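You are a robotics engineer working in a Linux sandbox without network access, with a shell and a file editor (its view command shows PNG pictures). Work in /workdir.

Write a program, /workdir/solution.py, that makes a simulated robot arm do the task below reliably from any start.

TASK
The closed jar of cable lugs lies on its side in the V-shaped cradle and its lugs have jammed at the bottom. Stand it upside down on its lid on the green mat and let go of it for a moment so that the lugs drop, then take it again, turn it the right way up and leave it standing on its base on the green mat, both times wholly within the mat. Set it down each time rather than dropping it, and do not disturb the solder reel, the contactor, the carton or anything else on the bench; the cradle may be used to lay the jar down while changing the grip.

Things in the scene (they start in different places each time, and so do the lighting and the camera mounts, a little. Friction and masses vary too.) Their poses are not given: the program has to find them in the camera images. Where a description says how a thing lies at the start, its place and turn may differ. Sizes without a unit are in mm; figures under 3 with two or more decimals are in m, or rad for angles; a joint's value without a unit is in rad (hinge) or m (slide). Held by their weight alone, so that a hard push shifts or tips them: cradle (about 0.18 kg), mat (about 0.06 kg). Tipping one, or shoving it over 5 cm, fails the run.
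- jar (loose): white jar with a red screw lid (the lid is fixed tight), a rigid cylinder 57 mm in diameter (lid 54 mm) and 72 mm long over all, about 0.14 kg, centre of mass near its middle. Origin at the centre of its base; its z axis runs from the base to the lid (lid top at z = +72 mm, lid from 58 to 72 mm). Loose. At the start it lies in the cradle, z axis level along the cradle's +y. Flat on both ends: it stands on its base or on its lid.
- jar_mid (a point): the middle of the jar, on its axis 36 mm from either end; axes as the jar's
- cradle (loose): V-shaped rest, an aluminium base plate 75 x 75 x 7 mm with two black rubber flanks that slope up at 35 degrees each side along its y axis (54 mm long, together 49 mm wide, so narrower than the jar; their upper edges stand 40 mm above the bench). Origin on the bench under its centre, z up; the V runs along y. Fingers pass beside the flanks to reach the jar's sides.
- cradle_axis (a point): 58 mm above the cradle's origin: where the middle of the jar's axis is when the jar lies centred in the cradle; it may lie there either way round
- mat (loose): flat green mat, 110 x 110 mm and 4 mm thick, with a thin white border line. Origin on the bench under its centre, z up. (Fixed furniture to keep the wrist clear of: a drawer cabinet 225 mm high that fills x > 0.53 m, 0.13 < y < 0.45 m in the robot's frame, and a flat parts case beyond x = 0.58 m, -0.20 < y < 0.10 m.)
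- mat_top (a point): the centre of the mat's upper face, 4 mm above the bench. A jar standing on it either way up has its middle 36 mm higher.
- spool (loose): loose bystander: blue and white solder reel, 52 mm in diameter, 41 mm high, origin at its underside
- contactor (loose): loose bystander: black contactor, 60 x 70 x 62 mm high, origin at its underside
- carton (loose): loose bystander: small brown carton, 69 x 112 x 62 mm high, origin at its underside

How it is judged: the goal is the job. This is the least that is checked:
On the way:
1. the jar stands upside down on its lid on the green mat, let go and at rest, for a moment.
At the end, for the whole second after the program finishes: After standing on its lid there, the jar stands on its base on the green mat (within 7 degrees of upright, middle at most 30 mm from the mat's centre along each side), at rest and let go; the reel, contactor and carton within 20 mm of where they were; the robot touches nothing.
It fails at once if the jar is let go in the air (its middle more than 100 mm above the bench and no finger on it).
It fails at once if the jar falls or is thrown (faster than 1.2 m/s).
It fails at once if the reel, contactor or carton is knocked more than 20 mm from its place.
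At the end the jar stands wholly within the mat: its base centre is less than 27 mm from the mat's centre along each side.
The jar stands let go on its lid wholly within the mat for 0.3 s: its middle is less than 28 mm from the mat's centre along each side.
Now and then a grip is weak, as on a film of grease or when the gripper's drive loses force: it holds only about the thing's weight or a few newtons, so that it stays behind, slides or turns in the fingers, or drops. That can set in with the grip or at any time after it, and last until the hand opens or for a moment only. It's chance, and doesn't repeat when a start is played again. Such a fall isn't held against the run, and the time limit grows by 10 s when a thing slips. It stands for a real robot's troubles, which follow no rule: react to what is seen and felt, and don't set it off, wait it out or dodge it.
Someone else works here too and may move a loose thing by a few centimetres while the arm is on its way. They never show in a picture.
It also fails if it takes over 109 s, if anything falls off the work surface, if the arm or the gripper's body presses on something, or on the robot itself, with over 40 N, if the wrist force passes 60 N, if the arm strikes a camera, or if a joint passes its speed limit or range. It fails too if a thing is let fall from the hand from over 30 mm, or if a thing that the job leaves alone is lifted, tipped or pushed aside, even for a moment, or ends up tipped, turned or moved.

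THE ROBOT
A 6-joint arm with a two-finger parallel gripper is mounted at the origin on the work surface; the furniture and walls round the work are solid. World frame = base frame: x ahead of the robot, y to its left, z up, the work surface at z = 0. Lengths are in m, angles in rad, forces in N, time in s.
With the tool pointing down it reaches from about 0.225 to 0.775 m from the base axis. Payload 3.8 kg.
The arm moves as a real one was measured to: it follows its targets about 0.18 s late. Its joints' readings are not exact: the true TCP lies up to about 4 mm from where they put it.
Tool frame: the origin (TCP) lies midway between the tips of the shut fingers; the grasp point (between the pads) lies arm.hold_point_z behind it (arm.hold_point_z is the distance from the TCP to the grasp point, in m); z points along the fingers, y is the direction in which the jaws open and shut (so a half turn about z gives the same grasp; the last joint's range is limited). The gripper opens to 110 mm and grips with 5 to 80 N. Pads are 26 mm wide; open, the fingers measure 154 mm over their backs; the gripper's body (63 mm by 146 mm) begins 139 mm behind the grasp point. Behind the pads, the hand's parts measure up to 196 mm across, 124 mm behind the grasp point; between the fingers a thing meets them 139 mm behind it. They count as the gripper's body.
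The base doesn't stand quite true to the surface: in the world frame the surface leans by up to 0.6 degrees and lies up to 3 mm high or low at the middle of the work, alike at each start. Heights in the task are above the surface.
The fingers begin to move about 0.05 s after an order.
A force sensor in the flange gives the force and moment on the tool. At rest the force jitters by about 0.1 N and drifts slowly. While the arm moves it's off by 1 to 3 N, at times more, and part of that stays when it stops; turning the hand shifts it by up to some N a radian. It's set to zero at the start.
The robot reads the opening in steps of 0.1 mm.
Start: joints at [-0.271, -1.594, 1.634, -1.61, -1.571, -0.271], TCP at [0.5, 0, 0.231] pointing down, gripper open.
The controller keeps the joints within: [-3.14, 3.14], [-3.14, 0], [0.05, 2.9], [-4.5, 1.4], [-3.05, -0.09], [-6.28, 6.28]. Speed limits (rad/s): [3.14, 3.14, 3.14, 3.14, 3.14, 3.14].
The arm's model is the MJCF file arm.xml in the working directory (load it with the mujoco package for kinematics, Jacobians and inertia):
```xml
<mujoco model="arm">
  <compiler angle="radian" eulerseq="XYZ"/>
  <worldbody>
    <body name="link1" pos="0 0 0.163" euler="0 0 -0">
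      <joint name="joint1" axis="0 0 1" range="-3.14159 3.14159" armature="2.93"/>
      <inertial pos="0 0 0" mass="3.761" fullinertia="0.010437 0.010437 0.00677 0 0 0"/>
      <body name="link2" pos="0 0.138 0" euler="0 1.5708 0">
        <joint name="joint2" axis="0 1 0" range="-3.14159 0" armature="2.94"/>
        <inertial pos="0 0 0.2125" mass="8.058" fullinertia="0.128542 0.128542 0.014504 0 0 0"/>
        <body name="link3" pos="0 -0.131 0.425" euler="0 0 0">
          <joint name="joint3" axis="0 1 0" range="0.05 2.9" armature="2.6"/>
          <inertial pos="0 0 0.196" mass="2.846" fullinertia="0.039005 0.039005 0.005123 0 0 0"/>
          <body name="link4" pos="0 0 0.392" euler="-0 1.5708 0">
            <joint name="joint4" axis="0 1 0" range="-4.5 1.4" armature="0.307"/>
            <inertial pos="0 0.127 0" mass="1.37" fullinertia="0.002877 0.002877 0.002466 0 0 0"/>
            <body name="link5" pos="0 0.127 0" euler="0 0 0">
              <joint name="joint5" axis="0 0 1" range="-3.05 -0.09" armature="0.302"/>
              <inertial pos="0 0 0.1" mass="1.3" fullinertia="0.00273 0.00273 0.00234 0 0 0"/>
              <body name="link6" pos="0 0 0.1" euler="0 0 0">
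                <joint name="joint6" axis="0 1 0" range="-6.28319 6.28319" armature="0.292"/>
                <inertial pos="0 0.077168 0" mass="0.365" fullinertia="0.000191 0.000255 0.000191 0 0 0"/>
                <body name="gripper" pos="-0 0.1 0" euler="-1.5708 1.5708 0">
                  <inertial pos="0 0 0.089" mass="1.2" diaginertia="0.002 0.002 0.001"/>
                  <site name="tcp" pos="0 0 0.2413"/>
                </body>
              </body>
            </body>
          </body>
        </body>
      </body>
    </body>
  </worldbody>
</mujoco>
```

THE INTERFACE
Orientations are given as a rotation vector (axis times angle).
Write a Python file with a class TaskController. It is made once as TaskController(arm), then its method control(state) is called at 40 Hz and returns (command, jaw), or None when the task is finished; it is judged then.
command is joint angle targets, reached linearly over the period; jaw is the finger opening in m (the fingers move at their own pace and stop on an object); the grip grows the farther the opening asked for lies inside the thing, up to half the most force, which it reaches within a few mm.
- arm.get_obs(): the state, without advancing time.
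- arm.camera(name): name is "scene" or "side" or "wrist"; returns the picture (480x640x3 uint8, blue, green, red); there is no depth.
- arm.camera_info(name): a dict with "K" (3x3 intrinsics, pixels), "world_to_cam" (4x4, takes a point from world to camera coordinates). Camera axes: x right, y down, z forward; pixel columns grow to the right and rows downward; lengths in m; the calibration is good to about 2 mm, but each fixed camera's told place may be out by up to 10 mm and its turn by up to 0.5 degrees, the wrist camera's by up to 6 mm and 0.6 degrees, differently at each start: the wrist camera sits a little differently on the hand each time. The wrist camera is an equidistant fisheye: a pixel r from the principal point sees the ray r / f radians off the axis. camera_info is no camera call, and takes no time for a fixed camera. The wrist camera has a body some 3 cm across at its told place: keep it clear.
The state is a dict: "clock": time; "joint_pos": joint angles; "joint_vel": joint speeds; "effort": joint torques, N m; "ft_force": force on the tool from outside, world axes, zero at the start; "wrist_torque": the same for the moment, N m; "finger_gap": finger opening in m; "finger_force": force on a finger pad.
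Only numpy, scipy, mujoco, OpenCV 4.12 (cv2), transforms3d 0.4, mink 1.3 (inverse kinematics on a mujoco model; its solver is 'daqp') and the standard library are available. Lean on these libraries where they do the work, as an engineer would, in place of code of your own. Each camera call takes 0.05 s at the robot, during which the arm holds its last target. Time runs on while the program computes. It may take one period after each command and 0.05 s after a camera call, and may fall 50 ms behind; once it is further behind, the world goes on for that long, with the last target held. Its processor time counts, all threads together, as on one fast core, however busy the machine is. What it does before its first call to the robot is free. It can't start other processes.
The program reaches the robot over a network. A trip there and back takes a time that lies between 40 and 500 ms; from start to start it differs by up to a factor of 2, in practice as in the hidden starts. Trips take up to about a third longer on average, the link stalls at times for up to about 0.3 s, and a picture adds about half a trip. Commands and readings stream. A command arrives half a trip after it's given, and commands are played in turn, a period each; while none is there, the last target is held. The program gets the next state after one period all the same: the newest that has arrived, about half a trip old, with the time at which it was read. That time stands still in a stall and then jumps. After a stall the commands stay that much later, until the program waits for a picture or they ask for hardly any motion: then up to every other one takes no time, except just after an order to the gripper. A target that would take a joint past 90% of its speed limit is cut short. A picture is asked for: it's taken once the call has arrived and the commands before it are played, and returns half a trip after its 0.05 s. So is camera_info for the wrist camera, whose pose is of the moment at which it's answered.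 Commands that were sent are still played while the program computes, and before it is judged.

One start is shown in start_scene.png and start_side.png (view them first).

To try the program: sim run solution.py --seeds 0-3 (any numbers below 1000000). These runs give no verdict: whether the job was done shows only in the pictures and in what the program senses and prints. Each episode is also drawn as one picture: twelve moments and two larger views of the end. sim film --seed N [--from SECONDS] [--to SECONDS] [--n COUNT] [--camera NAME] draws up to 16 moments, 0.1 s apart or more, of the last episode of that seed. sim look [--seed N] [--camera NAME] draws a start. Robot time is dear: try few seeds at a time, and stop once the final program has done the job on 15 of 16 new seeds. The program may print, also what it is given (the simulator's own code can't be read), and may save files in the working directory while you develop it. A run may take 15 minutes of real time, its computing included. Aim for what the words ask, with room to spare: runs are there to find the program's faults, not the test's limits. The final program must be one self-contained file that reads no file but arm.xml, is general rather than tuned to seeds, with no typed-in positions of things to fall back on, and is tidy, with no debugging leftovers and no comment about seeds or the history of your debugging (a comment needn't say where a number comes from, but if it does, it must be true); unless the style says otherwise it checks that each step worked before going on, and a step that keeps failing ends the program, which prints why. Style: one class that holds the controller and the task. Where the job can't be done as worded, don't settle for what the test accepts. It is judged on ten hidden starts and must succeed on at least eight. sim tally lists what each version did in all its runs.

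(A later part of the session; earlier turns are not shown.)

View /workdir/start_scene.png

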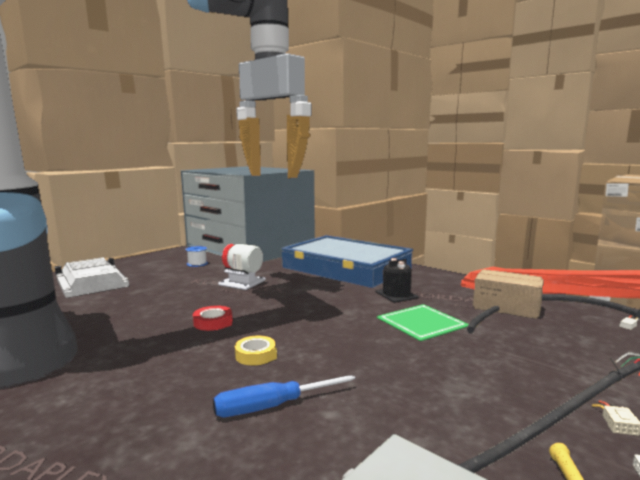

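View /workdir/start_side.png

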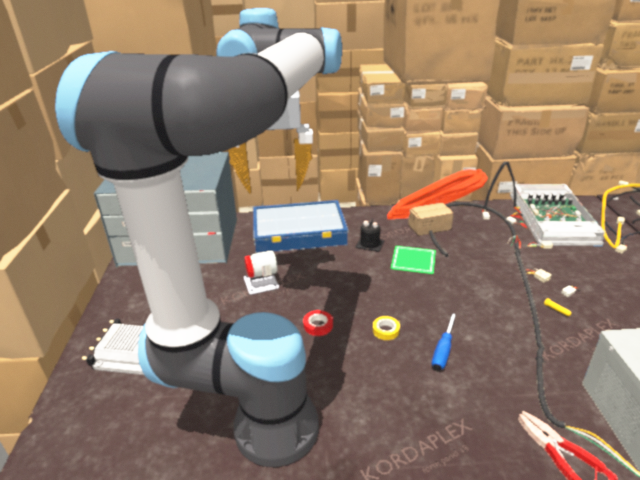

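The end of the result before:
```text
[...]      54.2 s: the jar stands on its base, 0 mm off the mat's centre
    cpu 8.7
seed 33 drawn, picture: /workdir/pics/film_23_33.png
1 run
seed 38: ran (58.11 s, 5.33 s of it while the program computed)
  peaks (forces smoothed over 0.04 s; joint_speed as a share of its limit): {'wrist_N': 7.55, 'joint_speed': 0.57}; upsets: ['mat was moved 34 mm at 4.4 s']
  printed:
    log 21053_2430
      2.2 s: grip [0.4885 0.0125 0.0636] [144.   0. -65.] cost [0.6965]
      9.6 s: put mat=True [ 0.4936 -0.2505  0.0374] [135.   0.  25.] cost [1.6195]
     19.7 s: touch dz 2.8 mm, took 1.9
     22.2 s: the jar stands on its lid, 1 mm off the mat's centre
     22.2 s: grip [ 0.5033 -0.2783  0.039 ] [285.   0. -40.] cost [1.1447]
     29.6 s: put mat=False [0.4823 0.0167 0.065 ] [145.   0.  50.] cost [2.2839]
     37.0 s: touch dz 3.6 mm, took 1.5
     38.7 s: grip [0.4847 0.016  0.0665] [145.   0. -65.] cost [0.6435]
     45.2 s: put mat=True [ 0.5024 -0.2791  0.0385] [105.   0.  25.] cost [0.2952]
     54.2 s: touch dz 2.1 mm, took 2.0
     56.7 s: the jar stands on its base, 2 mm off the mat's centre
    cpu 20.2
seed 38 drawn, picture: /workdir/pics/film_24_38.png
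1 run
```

```bash
cd /workdir; cat > drop.py <<'E'

Hooked=TaskController
class TaskController(Hooked):
    count=0
    def _place(s,goal):
        s.count+=1
        if s.count==LEG:
            p=np.r_[(s.mat[:2]+s.cradle[:2])/2-(0.03,0),HOVER,s.hand[YAW],0,s.hand[PITCH]+np.radians(TILT)]
            yield from s._travel(p); yield from s._move(s._at_height(p,HEIGHT),.1); yield from s._settle()
            held=s.held; yield from s._open(); yield from s._move(p,.2,np.inf); s.jaw=JAW_SHUT; yield from range(12); s.held=held
            s._say('HARNESS dropped the jar')
        yield from super()._place(goal)
E
run(){ (cat solution.py; echo "VERB=0;LEG=$2;TILT=$3;HEIGHT=$4"; cat hooks.py drop.py) > dev$1.py; sim run dev$1.py --seeds $1; }
run 2 1 10 0.06; run 5 2 55 0.075; run 4 3 60 0.09
```

```text
seed 2: ran (64.02 s, 3.33 s of it while the program computed)
  peaks (forces smoothed over 0.04 s; joint_speed as a share of its limit): {'wrist_N': 8.54, 'joint_speed': 0.57}; upsets: ['mat was moved 19 mm at 10.0 s']
  printed:
    log 21250_2466
      2.3 s: grip [0.5    0.0011 0.0635] [113.   0. -45.] cost [0.4225]
     12.8 s: HARNESS dropped the jar
     12.8 s: put mat=True [ 0.4576 -0.2953  0.038 ] [90.  0. 45.] cost [0.3084]
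     12.9 s: the jar slipped out of the fingers; trying again
     14.0 s: grip [ 0.4485 -0.1536  0.0319] [113.   0. -45.] cost [0.3084]
     20.0 s: put mat=True [ 0.4576 -0.2963  0.0379] [90.  0. 45.] cost [0.3084]
     22.3 s: put mat=True [ 0.4762 -0.3003  0.0401] [90.  0. 45.] cost [0.3113]
     29.0 s: touch dz -0.2 mm, took 2.6
     31.9 s: the jar stands on its lid, 1 mm off the mat's centre
     31.9 s: grip [ 0.4759 -0.3127  0.0387] [ 75.   0. -60.] cost [0.556]
     38.1 s: put mat=False [0.4952 0.0067 0.0655] [113.   0.  30.] cost [2.5327]
     44.9 s: touch dz 3.3 mm, took 1.8
     46.8 s: grip [0.4978 0.0046 0.0653] [113.   0. -45.] cost [0.3396]
     52.0 s: put mat=True [ 0.4747 -0.2996  0.0393] [105.   0.  45.] cost [0.3492]
     59.8 s: touch dz -0.4 mm, took 2.6
     62.6 s: the jar stands on its base, 2 mm off the mat's centre
    cpu 15.3
seed 2 drawn, picture: /workdir/pics/film_25_2.png
1 run
seed 5: ran (47.73 s, 1.77 s of it while the program computed)
  peaks (forces smoothed over 0.04 s; joint_speed as a share of its limit): {'wrist_N': 13.98, 'joint_speed': 0.57}
  printed:
    log 21437_2488
      2.5 s: grip [ 0.4845 -0.4558  0.0629] [ 98.   0. -25.] cost [0.0952]
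      8.6 s: put mat=True [ 0.4792 -0.1057  0.0372] [225.   0.  65.] cost [0.7998]
     16.2 s: touch dz 1.8 mm, took 2.0
     18.6 s: the jar stands on its lid, 1 mm off the mat's centre
     18.6 s: grip [ 0.4859 -0.1005  0.0384] [165.   0. -45.] cost [0.3084]
     29.0 s: HARNESS dropped the jar
     29.0 s: put mat=False [ 0.4879 -0.4537  0.0651] [98.  0. 45.] cost [0.3084]
     29.2 s: the jar slipped out of the fingers; trying again
     30.3 s: grip [ 0.4314 -0.2691  0.0325] [524.   0. -45.] cost [0.3084]
     36.3 s: put mat=True [ 0.4798 -0.1032  0.0378] [225.   0.  45.] cost [0.3634]
     43.8 s: touch dz 0.5 mm, took 2.2
     46.3 s: the jar stands on its base, 0 mm off the mat's centre
    cpu 8.5
seed 5 drawn, picture: /workdir/pics/film_26_5.png
1 run
seed 4: ran (74.18 s, 4.71 s of it while the program computed)
  peaks (forces smoothed over 0.04 s; joint_speed as a share of its limit): {'wrist_N': 8.86, 'joint_speed': 0.56}
  printed:
    log 21581_2509
      2.6 s: grip [ 0.4416 -0.0502  0.0643] [102.   0. -45.] cost [0.3084]
      9.4 s: the jar slipped out of the fingers; trying again
     10.7 s: grip [ 0.4398 -0.049   0.0631] [102.   0. -45.] cost [0.3084]
     16.0 s: put mat=True [ 0.5846 -0.3095  0.0363] [105.   0.  45.] cost [0.3084]
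     23.9 s: touch dz -0.6 mm, took 2.6
     26.8 s: the jar stands on its lid, 1 mm off the mat's centre
     26.8 s: grip [ 0.5855 -0.3202  0.038 ] [ 75.   0. -50.] cost [0.3808]
     33.2 s: put mat=False [ 0.44   -0.0487  0.0655] [102.   0.  40.] cost [0.2695]
     40.7 s: touch dz 2.6 mm, took 1.9
     42.7 s: grip [ 0.4413 -0.0555  0.0642] [102.   0. -45.] cost [0.3084]
     52.0 s: HARNESS dropped the jar
     52.0 s: put mat=True [ 0.585  -0.3072  0.0391] [105.   0.  45.] cost [0.3084]
     52.1 s: the jar slipped out of the fingers; trying again
     53.4 s: grip [ 0.478  -0.1526  0.0321] [105.   0.  25.] cost [0.0952]
     60.8 s: put mat=True [ 0.5841 -0.3075  0.0392] [105.   0.  25.] cost [0.0952]
     69.8 s: touch dz 1.7 mm, took 2.1
     72.7 s: the jar stands on its base, 1 mm off the mat's centre
    cpu 15.7
seed 4 drawn, picture: /workdir/pics/film_27_4.png
1 run
```

View /workdir/pics/film_26_5.png

```bash
cd /workdir; cat solution.py
```

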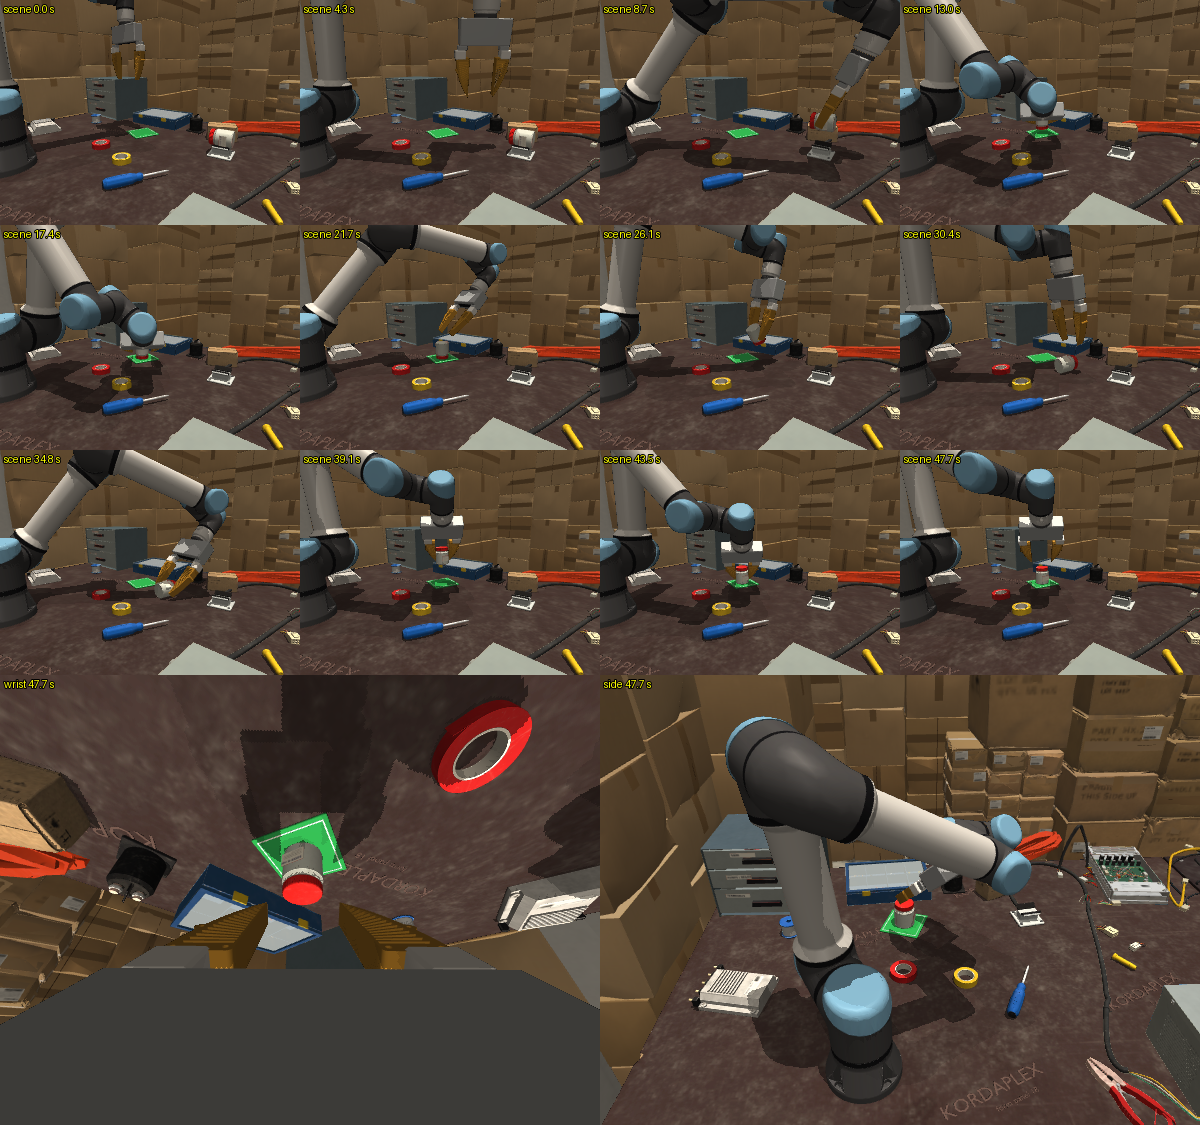

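```text
"""Stand the jar on its lid on the mat, then on its base, changing the grip in the cradle.

Each grip takes the jar across its middle with the hand leaning, and a quarter turn about the jaw
axis takes it from lying to standing or back: cradle -> lid down -> cradle -> base down.
Jar, mat and cradle are found by fitting their outlines in the wrist camera's pictures.

A pose is (x, y, z, yaw, roll, pitch), turned in that order about the moving z, x and y axes.
The hand's frame is at the grasp point: z towards the wrist, y along the jaws, x towards the camera.
The jar's frame is at its middle with z towards the lid; the cradle's V runs along its x.
"""
from collections import Counter, deque
from itertools import product
from types import SimpleNamespace

import cv2
import mink
import mujoco
import numpy as np
from scipy.interpolate import CubicSpline
from scipy.optimize import least_squares
from scipy.spatial.transform import Rotation

X, Y, Z, YAW, ROLL, PITCH = range(6)
PERIOD = 0.025

# The things
UPRIGHT, LYING, LID_DOWN = 0.0, np.pi / 2, np.pi            # the jar's pitch
JAR_RADIUS, JAR_HALF = 0.0285, 0.036
MAT_HALF, MAT_TOP = 0.055, 0.004
CRADLE_AXIS, CRADLE_TOP, CRADLE_RADIUS = 0.058, 0.040, 0.045
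BYSTANDER_TOP = 0.065
FURNITURE = (((0.53, 0.13, -1.0), (2.0, 0.45, 0.225)),      # drawer cabinet
             ((0.58, -0.20, -1.0), (2.0, 0.10, 0.045)))     # parts case
MAP_CORNER, MAP_CELL, MAP_CELLS = np.array([0.1, -0.8]), 0.004, (200, 300)

# The hand
PAD_HALF = 0.013
BODY_LOW, BODY_HIGH = np.array([-0.0315, -0.073, 0.139]), np.array([0.0315, 0.073, 0.21])
CAMERA_RADIUS, LINK_RADIUS = 0.022, 0.045
JAW_WIDE, JAW_OPEN, JAW_SHUT = 0.110, 0.082, 0.045
FIRM_GRIP = 20.0
GRIP_SHY = 0.007                                            # keeps the fingertips above the cradle's flanks

# The motions
VIEWPOINTS = ((0.36, -0.20, 0.29), (0.36, 0.12, 0.29), (0.26, -0.42, 0.29), (0.52, -0.30, 0.29))
HOVER, LAST_LOOK = 0.125, 0.022
LEANS = np.radians(np.arange(-70, 71, 5))
MAX_LEAN, MAX_WRIST_TURN = np.radians(72), 5.9
CLEAR_VIEW_LEAN = np.radians(25)                            # from here on the camera sees under a held jar
SPEED, JOINT_SPEED, RAMP_TIME = 0.35, 1.8, 0.5
BUMP_FORCE, TRAVEL_BUMP_FORCE, TOUCH_FORCE = 12.0, 25.0, 3.5
TOUCH_RANGE, TOUCH_SPEED, TOUCH_LEAD = 0.007, 0.004, 0.0016
ON_MAT = 0.018                                              # most the jar may stand off the mat's centre
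TURN_COST, REGRIP_COST = 0.25, 20.0                         # per radian and per regrip, weighed against crowding
FAIR_FIT, GOOD_FIT, SURE_FIT = 0.68, 0.8, 0.85
MAX_TRIES = 4


class TaskController:
    def __init__(self, arm):
        self.arm = arm
        self.model = mujoco.MjModel.from_xml_path("arm.xml")
        self.kinematics = mink.Configuration(self.model)
        self.ik_task = mink.FrameTask("tcp", "site", position_cost=1.0, orientation_cost=1.0)
        self.ik_limits = [mink.ConfigurationLimit(self.model, min_distance_from_limits=0.05)]
        self.tcp_in_hand = np.diag([-1.0, 1.0, -1.0, 1.0])
        self.tcp_in_hand[Z, 3] = -arm.hold_point_z

        body = self._rings((-JAR_HALF, 0.0255), (-0.0326, JAR_RADIUS), (0.0148, JAR_RADIUS), (0.0225, 0.024))
        lid = self._rings((0.0225, 0.027), (0.034, 0.027), (JAR_HALF, 0.026))
        plate = np.array(list(product((-0.0375, 0.0375), (-0.0375, 0.0375), (0.0, 0.007))))
        flank = np.array([(x, y, z) for x in (-0.027, 0.027)
                          for y, z in ((0.0098, 0.029), (0.0245, 0.0393), (0.0258, 0.0355), (0.012, 0.0255))])
        sheet = np.array(list(product((-MAT_HALF, MAT_HALF), (-MAT_HALF, MAT_HALF), (MAT_TOP,))))
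        # A shape is a list of convex parts, lowest first: (colour, corner points).
        self.jar_shape = [("white", body), ("red", lid)]
        self.cradled_jar_shape = [("plate", plate[:, ::-1] * (-1, 1, 1) + (CRADLE_AXIS, 0, 0))] + self.jar_shape
        self.cradle_shape = [("white", plate), ("dark", flank), ("dark", flank * (1, -1, 1))]
        self.mat_shape = [("green", sheet)]

        self.state = self.joints = self.hand = None     # last reading, joint target, hand target
        self.jaw = JAW_WIDE
        self.intrinsics = self.camera_in_hand = None
        self.jar = self.mat = self.cradle = None        # poses in the world
        self.held = None                                # the jar's pose in the hand
        self.clutter_distance = np.full(MAP_CELLS, np.inf)
        self.task = self._run()

    def control(self, state):
        self.state = state
        try:
            next(self.task)
        except StopIteration:
            return None
        return self.joints, self.jaw

    # ---------------------------------------------------------------- the task

    def _run(self):
        """The whole job, as a generator that yields once a period. A failed step raises RuntimeError."""
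        self.joints = np.array(self.state["joint_pos"])
        self.hand = self._pose(self._hand_matrix(self.joints))
        try:
            yield from self._survey()
            for goal, end in ((LID_DOWN, "lid"), (UPRIGHT, "base")):
                yield from self._stand_jar(goal)
                self._say(f"the jar stands on its {end}, {1000 * self._off_mat():.0f} mm off the mat's centre")
        except RuntimeError as why:
            self._say(f"giving up: {why}")
        yield from self._settle()

    def _stand_jar(self, goal):
        """Pick and place until the jar is seen standing free on the mat the wanted way up."""
        setbacks, failed = Counter(), False
        for _ in range(4 * MAX_TRIES):
            try:
                if failed:
                    yield from self._back_off()
                    failed = False
                if self.jar is None and self.held is None:
                    yield from self._search_for_jar()
                if self.held is None and not self._stands_on_mat(goal):
                    yield from self._pick(goal)
                if self.held is not None:
                    yield from self._place(goal)
                if self._stands_on_mat(goal):
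                    return
            except RuntimeError as why:
                setbacks[str(why)] += 1
                if setbacks[str(why)] >= MAX_TRIES:
                    raise
                self._say(f"{why}; trying again")
                failed = True
        raise RuntimeError("the jar does not end up standing on the mat")

    def _stands_on_mat(self, goal):
        return self.jar[PITCH] == goal and self._off_mat() < ON_MAT

    def _off_mat(self):
        return np.abs((self.jar[:3] - self.mat[:3]) @ self._matrix(self.mat)[:3, :2]).max()

    def _survey(self):
        """Calibrate the camera, find jar, cradle and mat, and map what else stands on the bench."""
        info = self.arm.camera_info("wrist")
        self.intrinsics = np.array(info["K"])
        self.camera_in_hand = np.linalg.inv(np.array(info["world_to_cam"]) @ self._hand_matrix(self.joints))
        told = self.camera_in_hand[:3, 3].copy()
        views = [(yield from self._look())]
        for place in VIEWPOINTS:
            yield from self._travel(np.r_[place, 0.0, 0.0, 0.0])
            views.append((yield from self._look()))
            if not self._calibrate(views, told):
                continue
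            if self.jar is None and (fit := self._detect_jar(views[-1])):
                self.jar = fit.pose
            if self.mat is None:
                self.mat = self._detect_mat(views[-1])
            if self.jar is not None and self.mat is not None:
                self.cradle = np.r_[self.jar[:2], 0.0, self.jar[YAW], 0.0, 0.0]
                self._map_clutter(views)
                return
        raise RuntimeError("cannot find the " + ("jar" if self.jar is None else "mat"))

    def _search_for_jar(self):
        """Look for a lost jar from where the hand is, then from each viewpoint, nearest first."""
        for place in [None] + sorted(VIEWPOINTS, key=lambda p: np.linalg.norm(p - self.hand[:3])):
            if place is not None:
                yield from self._travel(np.r_[place, 0.0, 0.0, 0.0])
            view = yield from self._look()
            if fit := self._detect_jar(view):
                self.jar = fit.pose
                self._update_mat(view)
                return
        raise RuntimeError("cannot find the jar")

    def _pick(self, goal):
        """Take the jar with a grip that suits its next resting place, and lift it; put it back if the grip fades."""
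        self.jaw = JAW_OPEN
        for _ in range(MAX_TRIES):
            grip, planned_for = self._choose_grip(goal), self.jar
            yield from self._travel(self._drawn_back(grip))
            self._update_jar((yield from self._look()))
            if self._same_rest(self.jar, planned_for, 0.015):
                break
        else:
            raise RuntimeError("the jar does not stay in place")

        planned_for = self.jar
        yield from self._move(self._aimed(grip), speed=0.13)
        self._update_jar((yield from self._look()))
        if not self._same_rest(self.jar, planned_for, 0.010):
            raise RuntimeError("the jar moved as the hand came down")
        if np.linalg.norm(self._aimed(grip)[:3] - self.hand[:3]) > 0.0015:
            yield from self._move(self._aimed(grip), speed=0.05)
        if self._in_cradle(self.jar):
            self.cradle[[X, Y, YAW]] = self.jar[[X, Y, YAW]]

        yield from self._close()
        self.held = self._in_hand(self.jar)
        taken_from = self._shifted(self.hand, self._matrix(self.hand)[:3, :3] @ self.held[:3])
        taken_from[PITCH] += self.held[PITCH]
        yield from self._move(self._at_height(self.hand, HOVER), speed=0.15, bump=TRAVEL_BUMP_FORCE)
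        if self.state["finger_force"] < FIRM_GRIP:
            yield from self._look()
            if self.state["finger_force"] < FIRM_GRIP and self._lined_up(taken_from):
                yield from self._set_down(taken_from)
                raise RuntimeError("the grip went weak")

    def _place(self, goal):
        """Carry the jar to the mat, or to the cradle if the grip has to change, and leave it there."""
        seen_from_hover = True
        for _ in range(MAX_TRIES):
            spot, on_mat = self._choose_spot(goal)
            shape, support = (self.mat_shape, self.mat) if on_mat else (self.cradle_shape, self.cradle)
            target = self._hand_for(self._rest(spot, on_mat))
            look_first = target[PITCH] < CLEAR_VIEW_LEAN or not seen_from_hover
            if look_first:
                yield from self._travel(self._choose_viewpoint(target))
                if not self._relocate((yield from self._look()), shape, support):
                    raise RuntimeError("cannot make out the " + ("mat" if on_mat else "cradle"))
            yield from self._travel(self._at_height(self._hand_for(self._rest(spot, on_mat)), HOVER))
            view = yield from self._look()
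            if not look_first and not self._relocate(view, shape, support):
                seen_from_hover = False
            elif self._lined_up(self._rest(spot, on_mat)):
                break
        else:
            raise RuntimeError("cannot line the jar up with its resting place")
        yield from self._set_down(self._rest(spot, on_mat))
        if on_mat:
            yield from self._inspect_mat()

    def _set_down(self, rest):
        """Lower the jar to the pose `rest`, let go once it is felt and seen to be down, and draw back."""
        yield from self._move(self._shifted(self._hand_for(rest), (0, 0, LAST_LOOK)), speed=0.15)
        yield from self._look()
        if not self._lined_up(rest, LAST_LOOK):
            raise RuntimeError("the jar shifted in the fingers")
        target, force_aloft = self._hand_for(rest), self.state["ft_force"][Z]
        yield from self._move(self._shifted(target, (0, 0, TOUCH_RANGE)), speed=0.03)
        felt = yield from self._touch_down(target[Z] - TOUCH_RANGE, force_aloft)
        yield from self._look(jar_must_show=not felt)
        if not self._lined_up(rest, 0.0):
            raise RuntimeError("the jar is not seated")
        self.jar = self._at_rest(self._matrix(self.hand) @ self._matrix(self.held))
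        yield from self._open()
        yield from self._move(self._drawn_back(self.hand), speed=0.2, bump=TRAVEL_BUMP_FORCE)

    def _lined_up(self, rest, height=None):
        """Whether the held jar is over the pose `rest` and square to it, and about `height` above it if given."""
        error = self._wrap(self.hand - self._hand_for(rest))
        level = height is None or abs(error[Z] - height) < TOUCH_RANGE - 0.001
        return level and np.linalg.norm(error[:2]) < 0.012 and abs(error[3:]).max() < 0.15

    def _inspect_mat(self):
        """See where jar and mat are after letting go, from another side if the hand hides the mat."""
        for _ in range(2):
            view = yield from self._look()
            self._update_jar(view)
            if self._update_mat(view):
                return
            yield from self._travel(self._choose_viewpoint(np.r_[self.jar[:3], self.hand[3:]]))
        self.jar = None
        raise RuntimeError("cannot make out the mat")

    def _back_off(self):
        """Rise clear of the bench after a failed step. A jar that is not in the hand has to be found anew."""
        if self.held is None:
            self.jar = None
            yield from self._open()
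        yield from self._move(self._at_height(self.hand, max(HOVER, self.hand[Z])), speed=0.2, bump=np.inf)

    def _say(self, text):
        print(f"{self.state['clock']:5.1f} s: {text}")

    # ---------------------------------------------------------------- choosing grips and ways

    def _choose_grip(self, goal):
        """The hand pose on the jar that has the most room both here and where the jar goes next."""
        options = [self._best_grip(self.jar, goal, on_mat, self.hand[YAW]) for on_mat in (True, False)]
        cost, grip = min(options, key=lambda option: option[0])
        if not np.isfinite(cost):
            raise RuntimeError("there is no room to take the jar")
        return grip

    def _best_grip(self, jar, goal, on_mat, hand_yaw):
        """The cost and the pose of the best grip for taking a resting jar to the mat or to the cradle."""
        ways_round = [(jar[YAW], LYING), (jar[YAW] + np.pi, -LYING)]
        grips, angles = self._leaning(jar[:3], ways_round if jar[PITCH] == LYING else self._spots(jar[PITCH], True))
        spots = self._spots(goal, on_mat)
        puts, put_angles = self._leaning(self._rest_point(on_mat), spots)
        here = self._station_costs(grips) + self._turn_cost(grips[:, YAW] - hand_yaw)
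        there = self._put_costs(puts) + np.repeat(self._regrip_costs(spots, goal, on_mat), len(LEANS))
        total = here[:, None] + there + self._turn_cost(grips[:, None, YAW] - puts[:, YAW])
        total[abs(self._wrap(angles[:, None] - put_angles)) > 0.01] = np.inf
        return total.min(), grips[total.min(axis=1).argmin()]
< truncated lines 297-706 >
...lerance):
        return self._matrix(a)[:3, Z] @ self._matrix(b)[:3, Z] > np.cos(0.2) and np.linalg.norm(a[:3] - b[:3]) < tolerance

    # ---------------------------------------------------------------- pictures

    def _view(self, picture, hand):
        """A picture with the hand's frame, a 0..1 map for each colour and a map of what the hand leaves visible."""
        def above(value, threshold, width):
            return np.clip((value - threshold) / width + 0.5, 0, 1)

        picture = picture.astype(np.float32)
        blue, green, red = cv2.split(cv2.GaussianBlur(picture, (0, 0), 0.9) + 1)
        ruddy, yellow = (red - green) / (red + green), (green - blue) / (green + blue)
        neutral = above(-abs(ruddy), -0.06, 0.04) * above(-abs(yellow), -0.09, 0.04)
        bench = (ruddy > 0.065) & (ruddy < 0.2) & (abs(yellow - 0.015) < 0.075)
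        white = neutral * above(green, 75, 20)
        colours = {
            "finger": above(yellow, 0.17, 0.1) * above(ruddy, 0.05, 0.05) * above(-ruddy, -0.35, 0.05),
            "bench": cv2.medianBlur(bench.astype(np.float32), 5),
            "white": white,
            "plate": white,
            "dark": above(0.25 * cv2.dilate(green, np.ones((41, 41))) - green, -38, 20),
            "red": above(ruddy, 0.4, 0.2) * above((blue - green) / red, -0.13, 0.06),
            "green": cv2.morphologyEx(above(-ruddy, 0.15, 0.1) * above(yellow, 0.08, 0.06), cv2.MORPH_CLOSE, np.ones((7, 7))),
        }
        view = SimpleNamespace(picture=picture, hand=hand, colours=colours)
        self._mask_hand(view, fingers=self.held is None)
        return view

    def _mask_hand(self, view, fingers=True):
        view.visible = np.ones(view.picture.shape[:2], np.float32)
        brim = self._project(view, self._apply(view.hand, np.linspace((0.026, 0.1, 0.139), (0.026, -0.1, 0.139), 15)))
        height, width = view.visible.shape
        cv2.fillPoly(view.visible, [np.vstack([brim, (width, height), (0, height)]).astype(np.int32)], 0)
        inner = self.state["finger_gap"] / 2
        profile = ((-self.arm.hold_point_z, 0.003, PAD_HALF), (0.04, 0.023, PAD_HALF), (0.105, 0.045, 0.016), (0.139, 0.045, 0.016))
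        for side in (-1, 1) if fingers else ():
            corners = [(x, side * (inner + back), z) for z, thickness, half_width in profile
                       for back in (0.0, thickness) for x in (-half_width, half_width)]
            self._mask(view, [("finger", np.array(corners))], view.hand)

    def _calibrate(self, views, told):
        """Correct the camera's told place by the edges of the open fingers' inner faces."""
        tip, half = -self.arm.hold_point_z, self.state["finger_gap"] / 2
        points, ahead = [], []
        for side in (-1, 1):
            corners = np.array([(PAD_HALF, side * half, tip), (-PAD_HALF, side * half, tip), (-PAD_HALF, side * half, 0.02)])
            for a, b in ((0, 1), (1, 2)) if side > 0 else ((1, 0), (2, 1)):
                points.extend(np.linspace(corners[a], corners[b], 16)[3:-3])
                ahead.extend(np.linspace(corners[a], corners[b], 16)[4:-2])

        def project(in_hand, shift):
            self.camera_in_hand[:3, 3] = told + shift
            return self._project(views[0], self._apply(views[0].hand, np.array(in_hand)))

        shift = np.zeros(3)
        for reach in (20, 8, 3):
            pixels = project(points, shift)
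            normals = self._normals(project(ahead, shift) - pixels)
            edges, found = map(np.array, zip(*(self._snap(view, "finger", pixels, normals, reach) for view in views)))
            shift = least_squares(lambda s: np.r_[((project(points, s) - edges) * normals).sum(axis=-1)[found], s / 0.005],
                                  shift, loss="soft_l1", x_scale=0.001).x
        self.camera_in_hand[:3, 3] = told + shift
        for view in views:
            self._mask_hand(view)
        return found.any(axis=0).mean() > 0.7 and np.linalg.norm(shift) < 0.012

    def _locate(self, view, shape, guesses, reach, slack, frame=np.eye(4), shortlist=1):
        """Slide the shape's picture at each guess up to `reach` sideways, and fit from the best matches."""
        matches = []
        for guess in np.array(guesses, float):
            placed = frame @ self._matrix(guess)
            distance = self._apply(self._to_camera(view), placed[:3, 3])
            if distance[Z] < 0.1:
                continue
            margin = int(reach * self.intrinsics[0, 0] / np.linalg.norm(distance))
            scores, _ = self._match(view, shape, placed, margin)
            _, score, _, corner = cv2.minMaxLoc(scores)
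            if score > 0.25:
                pixel = self._project(view, placed[:3, 3]) + 2 * (np.array(corner) - margin // 2)
                matches.append((score, np.r_[self._on_plane(view, pixel, guess[Z], frame), guess[3:]]))
        matches.sort(key=lambda match: -match[0])
        return self._best(*(self._fit(view, shape, pose, slack, frame) for _, pose in matches[:shortlist]))

    def _match(self, view, shape, placed, margin):
        """Agreement (-1..1) of the colours with the shape for each shift within `margin` pixels, at half
        resolution, and the share of the shape that is visible unshifted."""
        outlines = self._outlines(view, shape, placed)
        pixels = np.vstack([outline.pixels for outline in outlines])
        low = np.floor(pixels.min(axis=0)) - 8
        width, height = ((pixels.max(axis=0) + 8 - low) // 2).astype(int)
        labels = np.zeros((height, width), np.uint8)
        for label, outline in enumerate(outlines, 1):
            cv2.fillPoly(labels, [(8 * (outline.pixels - low)).astype(np.int32)], label, shift=4)

        def window(image):
            left, top = low - 2 * (margin // 2)
            return cv2.warpAffine(image, np.array([[2.0, 0, left], [0, 2.0, top]]),
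                                  (width + 2 * (margin // 2), height + 2 * (margin // 2)),
                                  flags=cv2.WARP_INVERSE_MAP | cv2.INTER_NEAREST)

        visible = window(view.visible)
        unshifted = visible[margin // 2:, margin // 2:][:height, :width]
        scores, total, shown = 0.0, 1e-6, 0.0
        for label, outline in enumerate(outlines, 1):
            inside = (labels == label).astype(np.float32)
            rim = cv2.dilate(inside, np.ones((7, 7))) - cv2.dilate(inside, np.ones((3, 3)))
            rim *= 1.0 if outline.colour in ("red", "green") else 0.3
            colour = window(view.colours[outline.colour]) * visible
            weight = 1 / np.sqrt(inside.sum() + 50)
            scores += weight * (cv2.matchTemplate(colour, 2 * inside - rim, cv2.TM_CCORR)
                                - cv2.matchTemplate(visible, inside, cv2.TM_CCORR))
            total += weight * inside.sum()
            shown += weight * (inside * unshifted).sum()
        return scores / total, shown / total

    def _fit(self, view, shape, guess, slack, frame):
        """Fit the shape's outline to the picture's edges. `slack` is how far each coordinate of the pose
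        may well be from the guess, 0 to hold it. Returns pose and score, or None if the fit is poor."""
        slack = np.array(slack)
        free = slack > 0
        pose = np.array(guess, float)
        for reach in (5, 4, 3, 2):
            points, normals, edges, found = self._edge_samples(view, shape, frame @ self._matrix(pose), reach)
            if found.sum() < 15:
                return None

            def offsets(change):
                pose[free] = guess[free] + change * slack[free]
                pixels = self._project(view, self._apply(frame @ self._matrix(pose), points[found]))
                return ((pixels - edges[found]) * normals[found]).sum(axis=1)

            def misfit(change):
                errors = offsets(change)
                return np.r_[errors * np.sqrt(60 / len(errors) / (1 + (2 * errors / reach) ** 2)), change]

            errors = offsets(least_squares(misfit, (pose - guess)[free] / slack[free], method="lm", xtol=1e-3, ftol=1e-3).x)
        agreement, shown = self._match(view, shape, frame @ self._matrix(pose), 0)
        score = (agreement.item() / max(shown, 0.4) + (abs(errors) < 1.2).sum() / len(found)) / 2
        return SimpleNamespace(pose=pose, score=score) if score > FAIR_FIT else None

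    def _edge_samples(self, view, shape, placed, reach):
        """Points along the shape's visible outline, their normals, the picture's edges near them, and
        whether an edge was found. The white body's outline over the cradle's white plate is left out."""
        outlines = self._outlines(view, shape, placed)
        plates = [outline for outline in outlines if outline.colour == "plate"]
        outlines = outlines[len(plates):]
        samples = []
        for index, outline in enumerate(outlines):
            length = np.r_[0, np.linalg.norm(np.diff(outline.pixels, axis=0), axis=1).cumsum()]
            along = np.linspace(0, length[-1], max(int(length[-1] / 4), 4), endpoint=False)
            points, ahead = (np.column_stack([np.interp(at, length, c) for c in outline.points.T]) for at in (along, along + 0.5))
            pixels = self._project(view, self._apply(placed, points))
            normals = self._normals(self._project(view, self._apply(placed, ahead)) - pixels)
            keep = self._sample(view.visible, (pixels - 3 * normals)[None])[0] > 0.5
            for other in outlines[index + 1:] + (plates if outline.colour == "white" else []):
                polygon = other.pixels.astype(np.float32)
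                keep &= [cv2.pointPolygonTest(polygon, tuple(p), True) < -2 for p in pixels]
            edges, found = self._snap(view, outline.colour, pixels, normals, reach)
            samples.append([part[keep] for part in (points, normals, edges, found)])
        return [np.concatenate(parts) for parts in zip(*samples)]

    def _snap(self, view, colour, pixels, normals, reach):
        """Along each outward normal, the likeliest edge of a patch of the colour, and whether there is one.
        White may border on white, so there a mere change of shade counts too, though for less."""
        offsets = np.arange(-reach - 2, reach + 2.1, 0.5)
        rays = pixels[:, None] + offsets[:, None] * normals[:, None]
        share, shade = self._sample(view.colours[colour], rays), self._sample(view.picture, rays)
        inner, outer, offsets = share[:, :-8], share[:, 8:], offsets[4:-4]
        contrast = np.linalg.norm(shade[:, 5:-3] - shade[:, 3:-5], axis=-1)
        contrast *= (contrast > 15) * np.maximum(inner - outer > 0.5, 0.5 * (inner > 0.5) * (colour == "white"))
        best = (np.sqrt(contrast) * (1 - 0.5 * abs(offsets) / reach)).argmax(axis=1)
        peak = contrast * (abs(offsets - offsets[best, None]) <= 1)
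        return pixels + (peak @ offsets / (peak.sum(axis=1) + 1e-9))[:, None] * normals, peak.any(axis=1)

    def _outlines(self, view, shape, placed):
        """The closed outline of each part of a shape, the part in front last."""
        to_camera = self._to_camera(view) @ placed
        eye = np.linalg.inv(to_camera)[:3, 3]
        if eye[Z] < shape[-1][1][:, Z].min():
            shape = shape[:-2] + shape[-2:][::-1]
        outlines = []
        for colour, corners in shape:
            seen = self._apply(to_camera, corners)
            flat = seen[:, :2] / np.maximum(seen[:, 2:], 0.01)
            hull = cv2.convexHull(flat.astype(np.float32), returnPoints=False)[:, 0]
            points = corners[np.r_[hull, hull[0]]]
            outlines.append(SimpleNamespace(colour=colour, points=points, pixels=self._project(view, self._apply(placed, points))))
        return outlines

    def _mask(self, view, shape, placed):
        for outline in self._outlines(view, shape, placed):
            polygon = [outline.pixels.round().astype(np.int32)]
            cv2.fillPoly(view.visible, polygon, 0)
            cv2.polylines(view.visible, polygon, True, 0, 7)

    @staticmethod
    def _blobs(view, colour):
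        """The centres of the patches of a colour, largest first."""
        patches = (view.colours[colour] * view.visible > 0.5).astype(np.uint8)
        _, _, stats, centres = cv2.connectedComponentsWithStats(patches)
        areas = stats[1:, cv2.CC_STAT_AREA]
        return [centres[1 + i] for i in np.argsort(-areas) if areas[i] > 60]

    @staticmethod
    def _best(*fits):
        return max((fit for fit in fits if fit is not None), key=lambda fit: fit.score, default=None)

    @staticmethod
    def _sample(image, pixels):
        return cv2.remap(image, pixels.astype(np.float32), None, cv2.INTER_LINEAR, borderMode=cv2.BORDER_CONSTANT)

    @staticmethod
    def _normals(tangents):
        return tangents[:, ::-1] * (1, -1) / (np.linalg.norm(tangents, axis=1, keepdims=True) + 1e-9)

    def _to_camera(self, view):
        return np.linalg.inv(view.hand @ self.camera_in_hand)

    def _project(self, view, points):
        seen = self._apply(self._to_camera(view), points)
        aside = np.linalg.norm(seen[..., :2], axis=-1, keepdims=True) + 1e-12
        return seen[..., :2] / aside * np.arctan2(aside, seen[..., 2:]) * self.intrinsics[0, 0] + self.intrinsics[:2, 2]

    def _on_plane(self, view, pixel, height, frame=np.eye(4)):
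        """Where a pixel's ray meets the plane z = height of a frame, in that frame."""
        aside = (pixel - self.intrinsics[:2, 2]) / self.intrinsics[0, 0]
        angle = np.linalg.norm(aside)
        camera = np.linalg.inv(self._to_camera(view) @ frame)
        ray = camera[:3, :3] @ np.r_[aside * np.sinc(angle / np.pi), np.cos(angle)]
        return camera[:3, 3] + ray * (height - camera[Z, 3]) / ray[Z]

    # ---------------------------------------------------------------- geometry

    @staticmethod
    def _matrix(pose):
        pose = np.asarray(pose, float)
        matrix = np.tile(np.eye(4), (*pose.shape[:-1], 1, 1))
        matrix[..., :3, :3] = Rotation.from_euler("ZXY", pose[..., 3:]).as_matrix()
        matrix[..., :3, 3] = pose[..., :3]
        return matrix

    @staticmethod
    def _pose(matrix):
        return np.r_[matrix[:3, 3], Rotation.from_matrix(matrix[:3, :3]).as_euler("ZXY")]

    @staticmethod
    def _apply(matrix, points):
        return points @ matrix[:3, :3].T + matrix[:3, 3]

    @staticmethod
    def _shifted(pose, shift):
        return np.r_[pose[:3] + shift, pose[3:]]

    @staticmethod
    def _at_height(pose, height):
        return np.r_[pose[:2], height, pose[3:]]

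    @staticmethod
    def _wrap(angle, period=2 * np.pi):
        return (angle + period / 2) % period - period / 2

    @staticmethod
    def _box_distance(points, low, high):
        return np.linalg.norm(points - np.clip(points, low, high), axis=-1)

    @staticmethod
    def _rings(*profile):
        angles = np.linspace(0, 2 * np.pi, 48, endpoint=False)
        return np.vstack([np.c_[r * np.cos(angles), r * np.sin(angles), np.full(48, z)] for z, r in profile])
```

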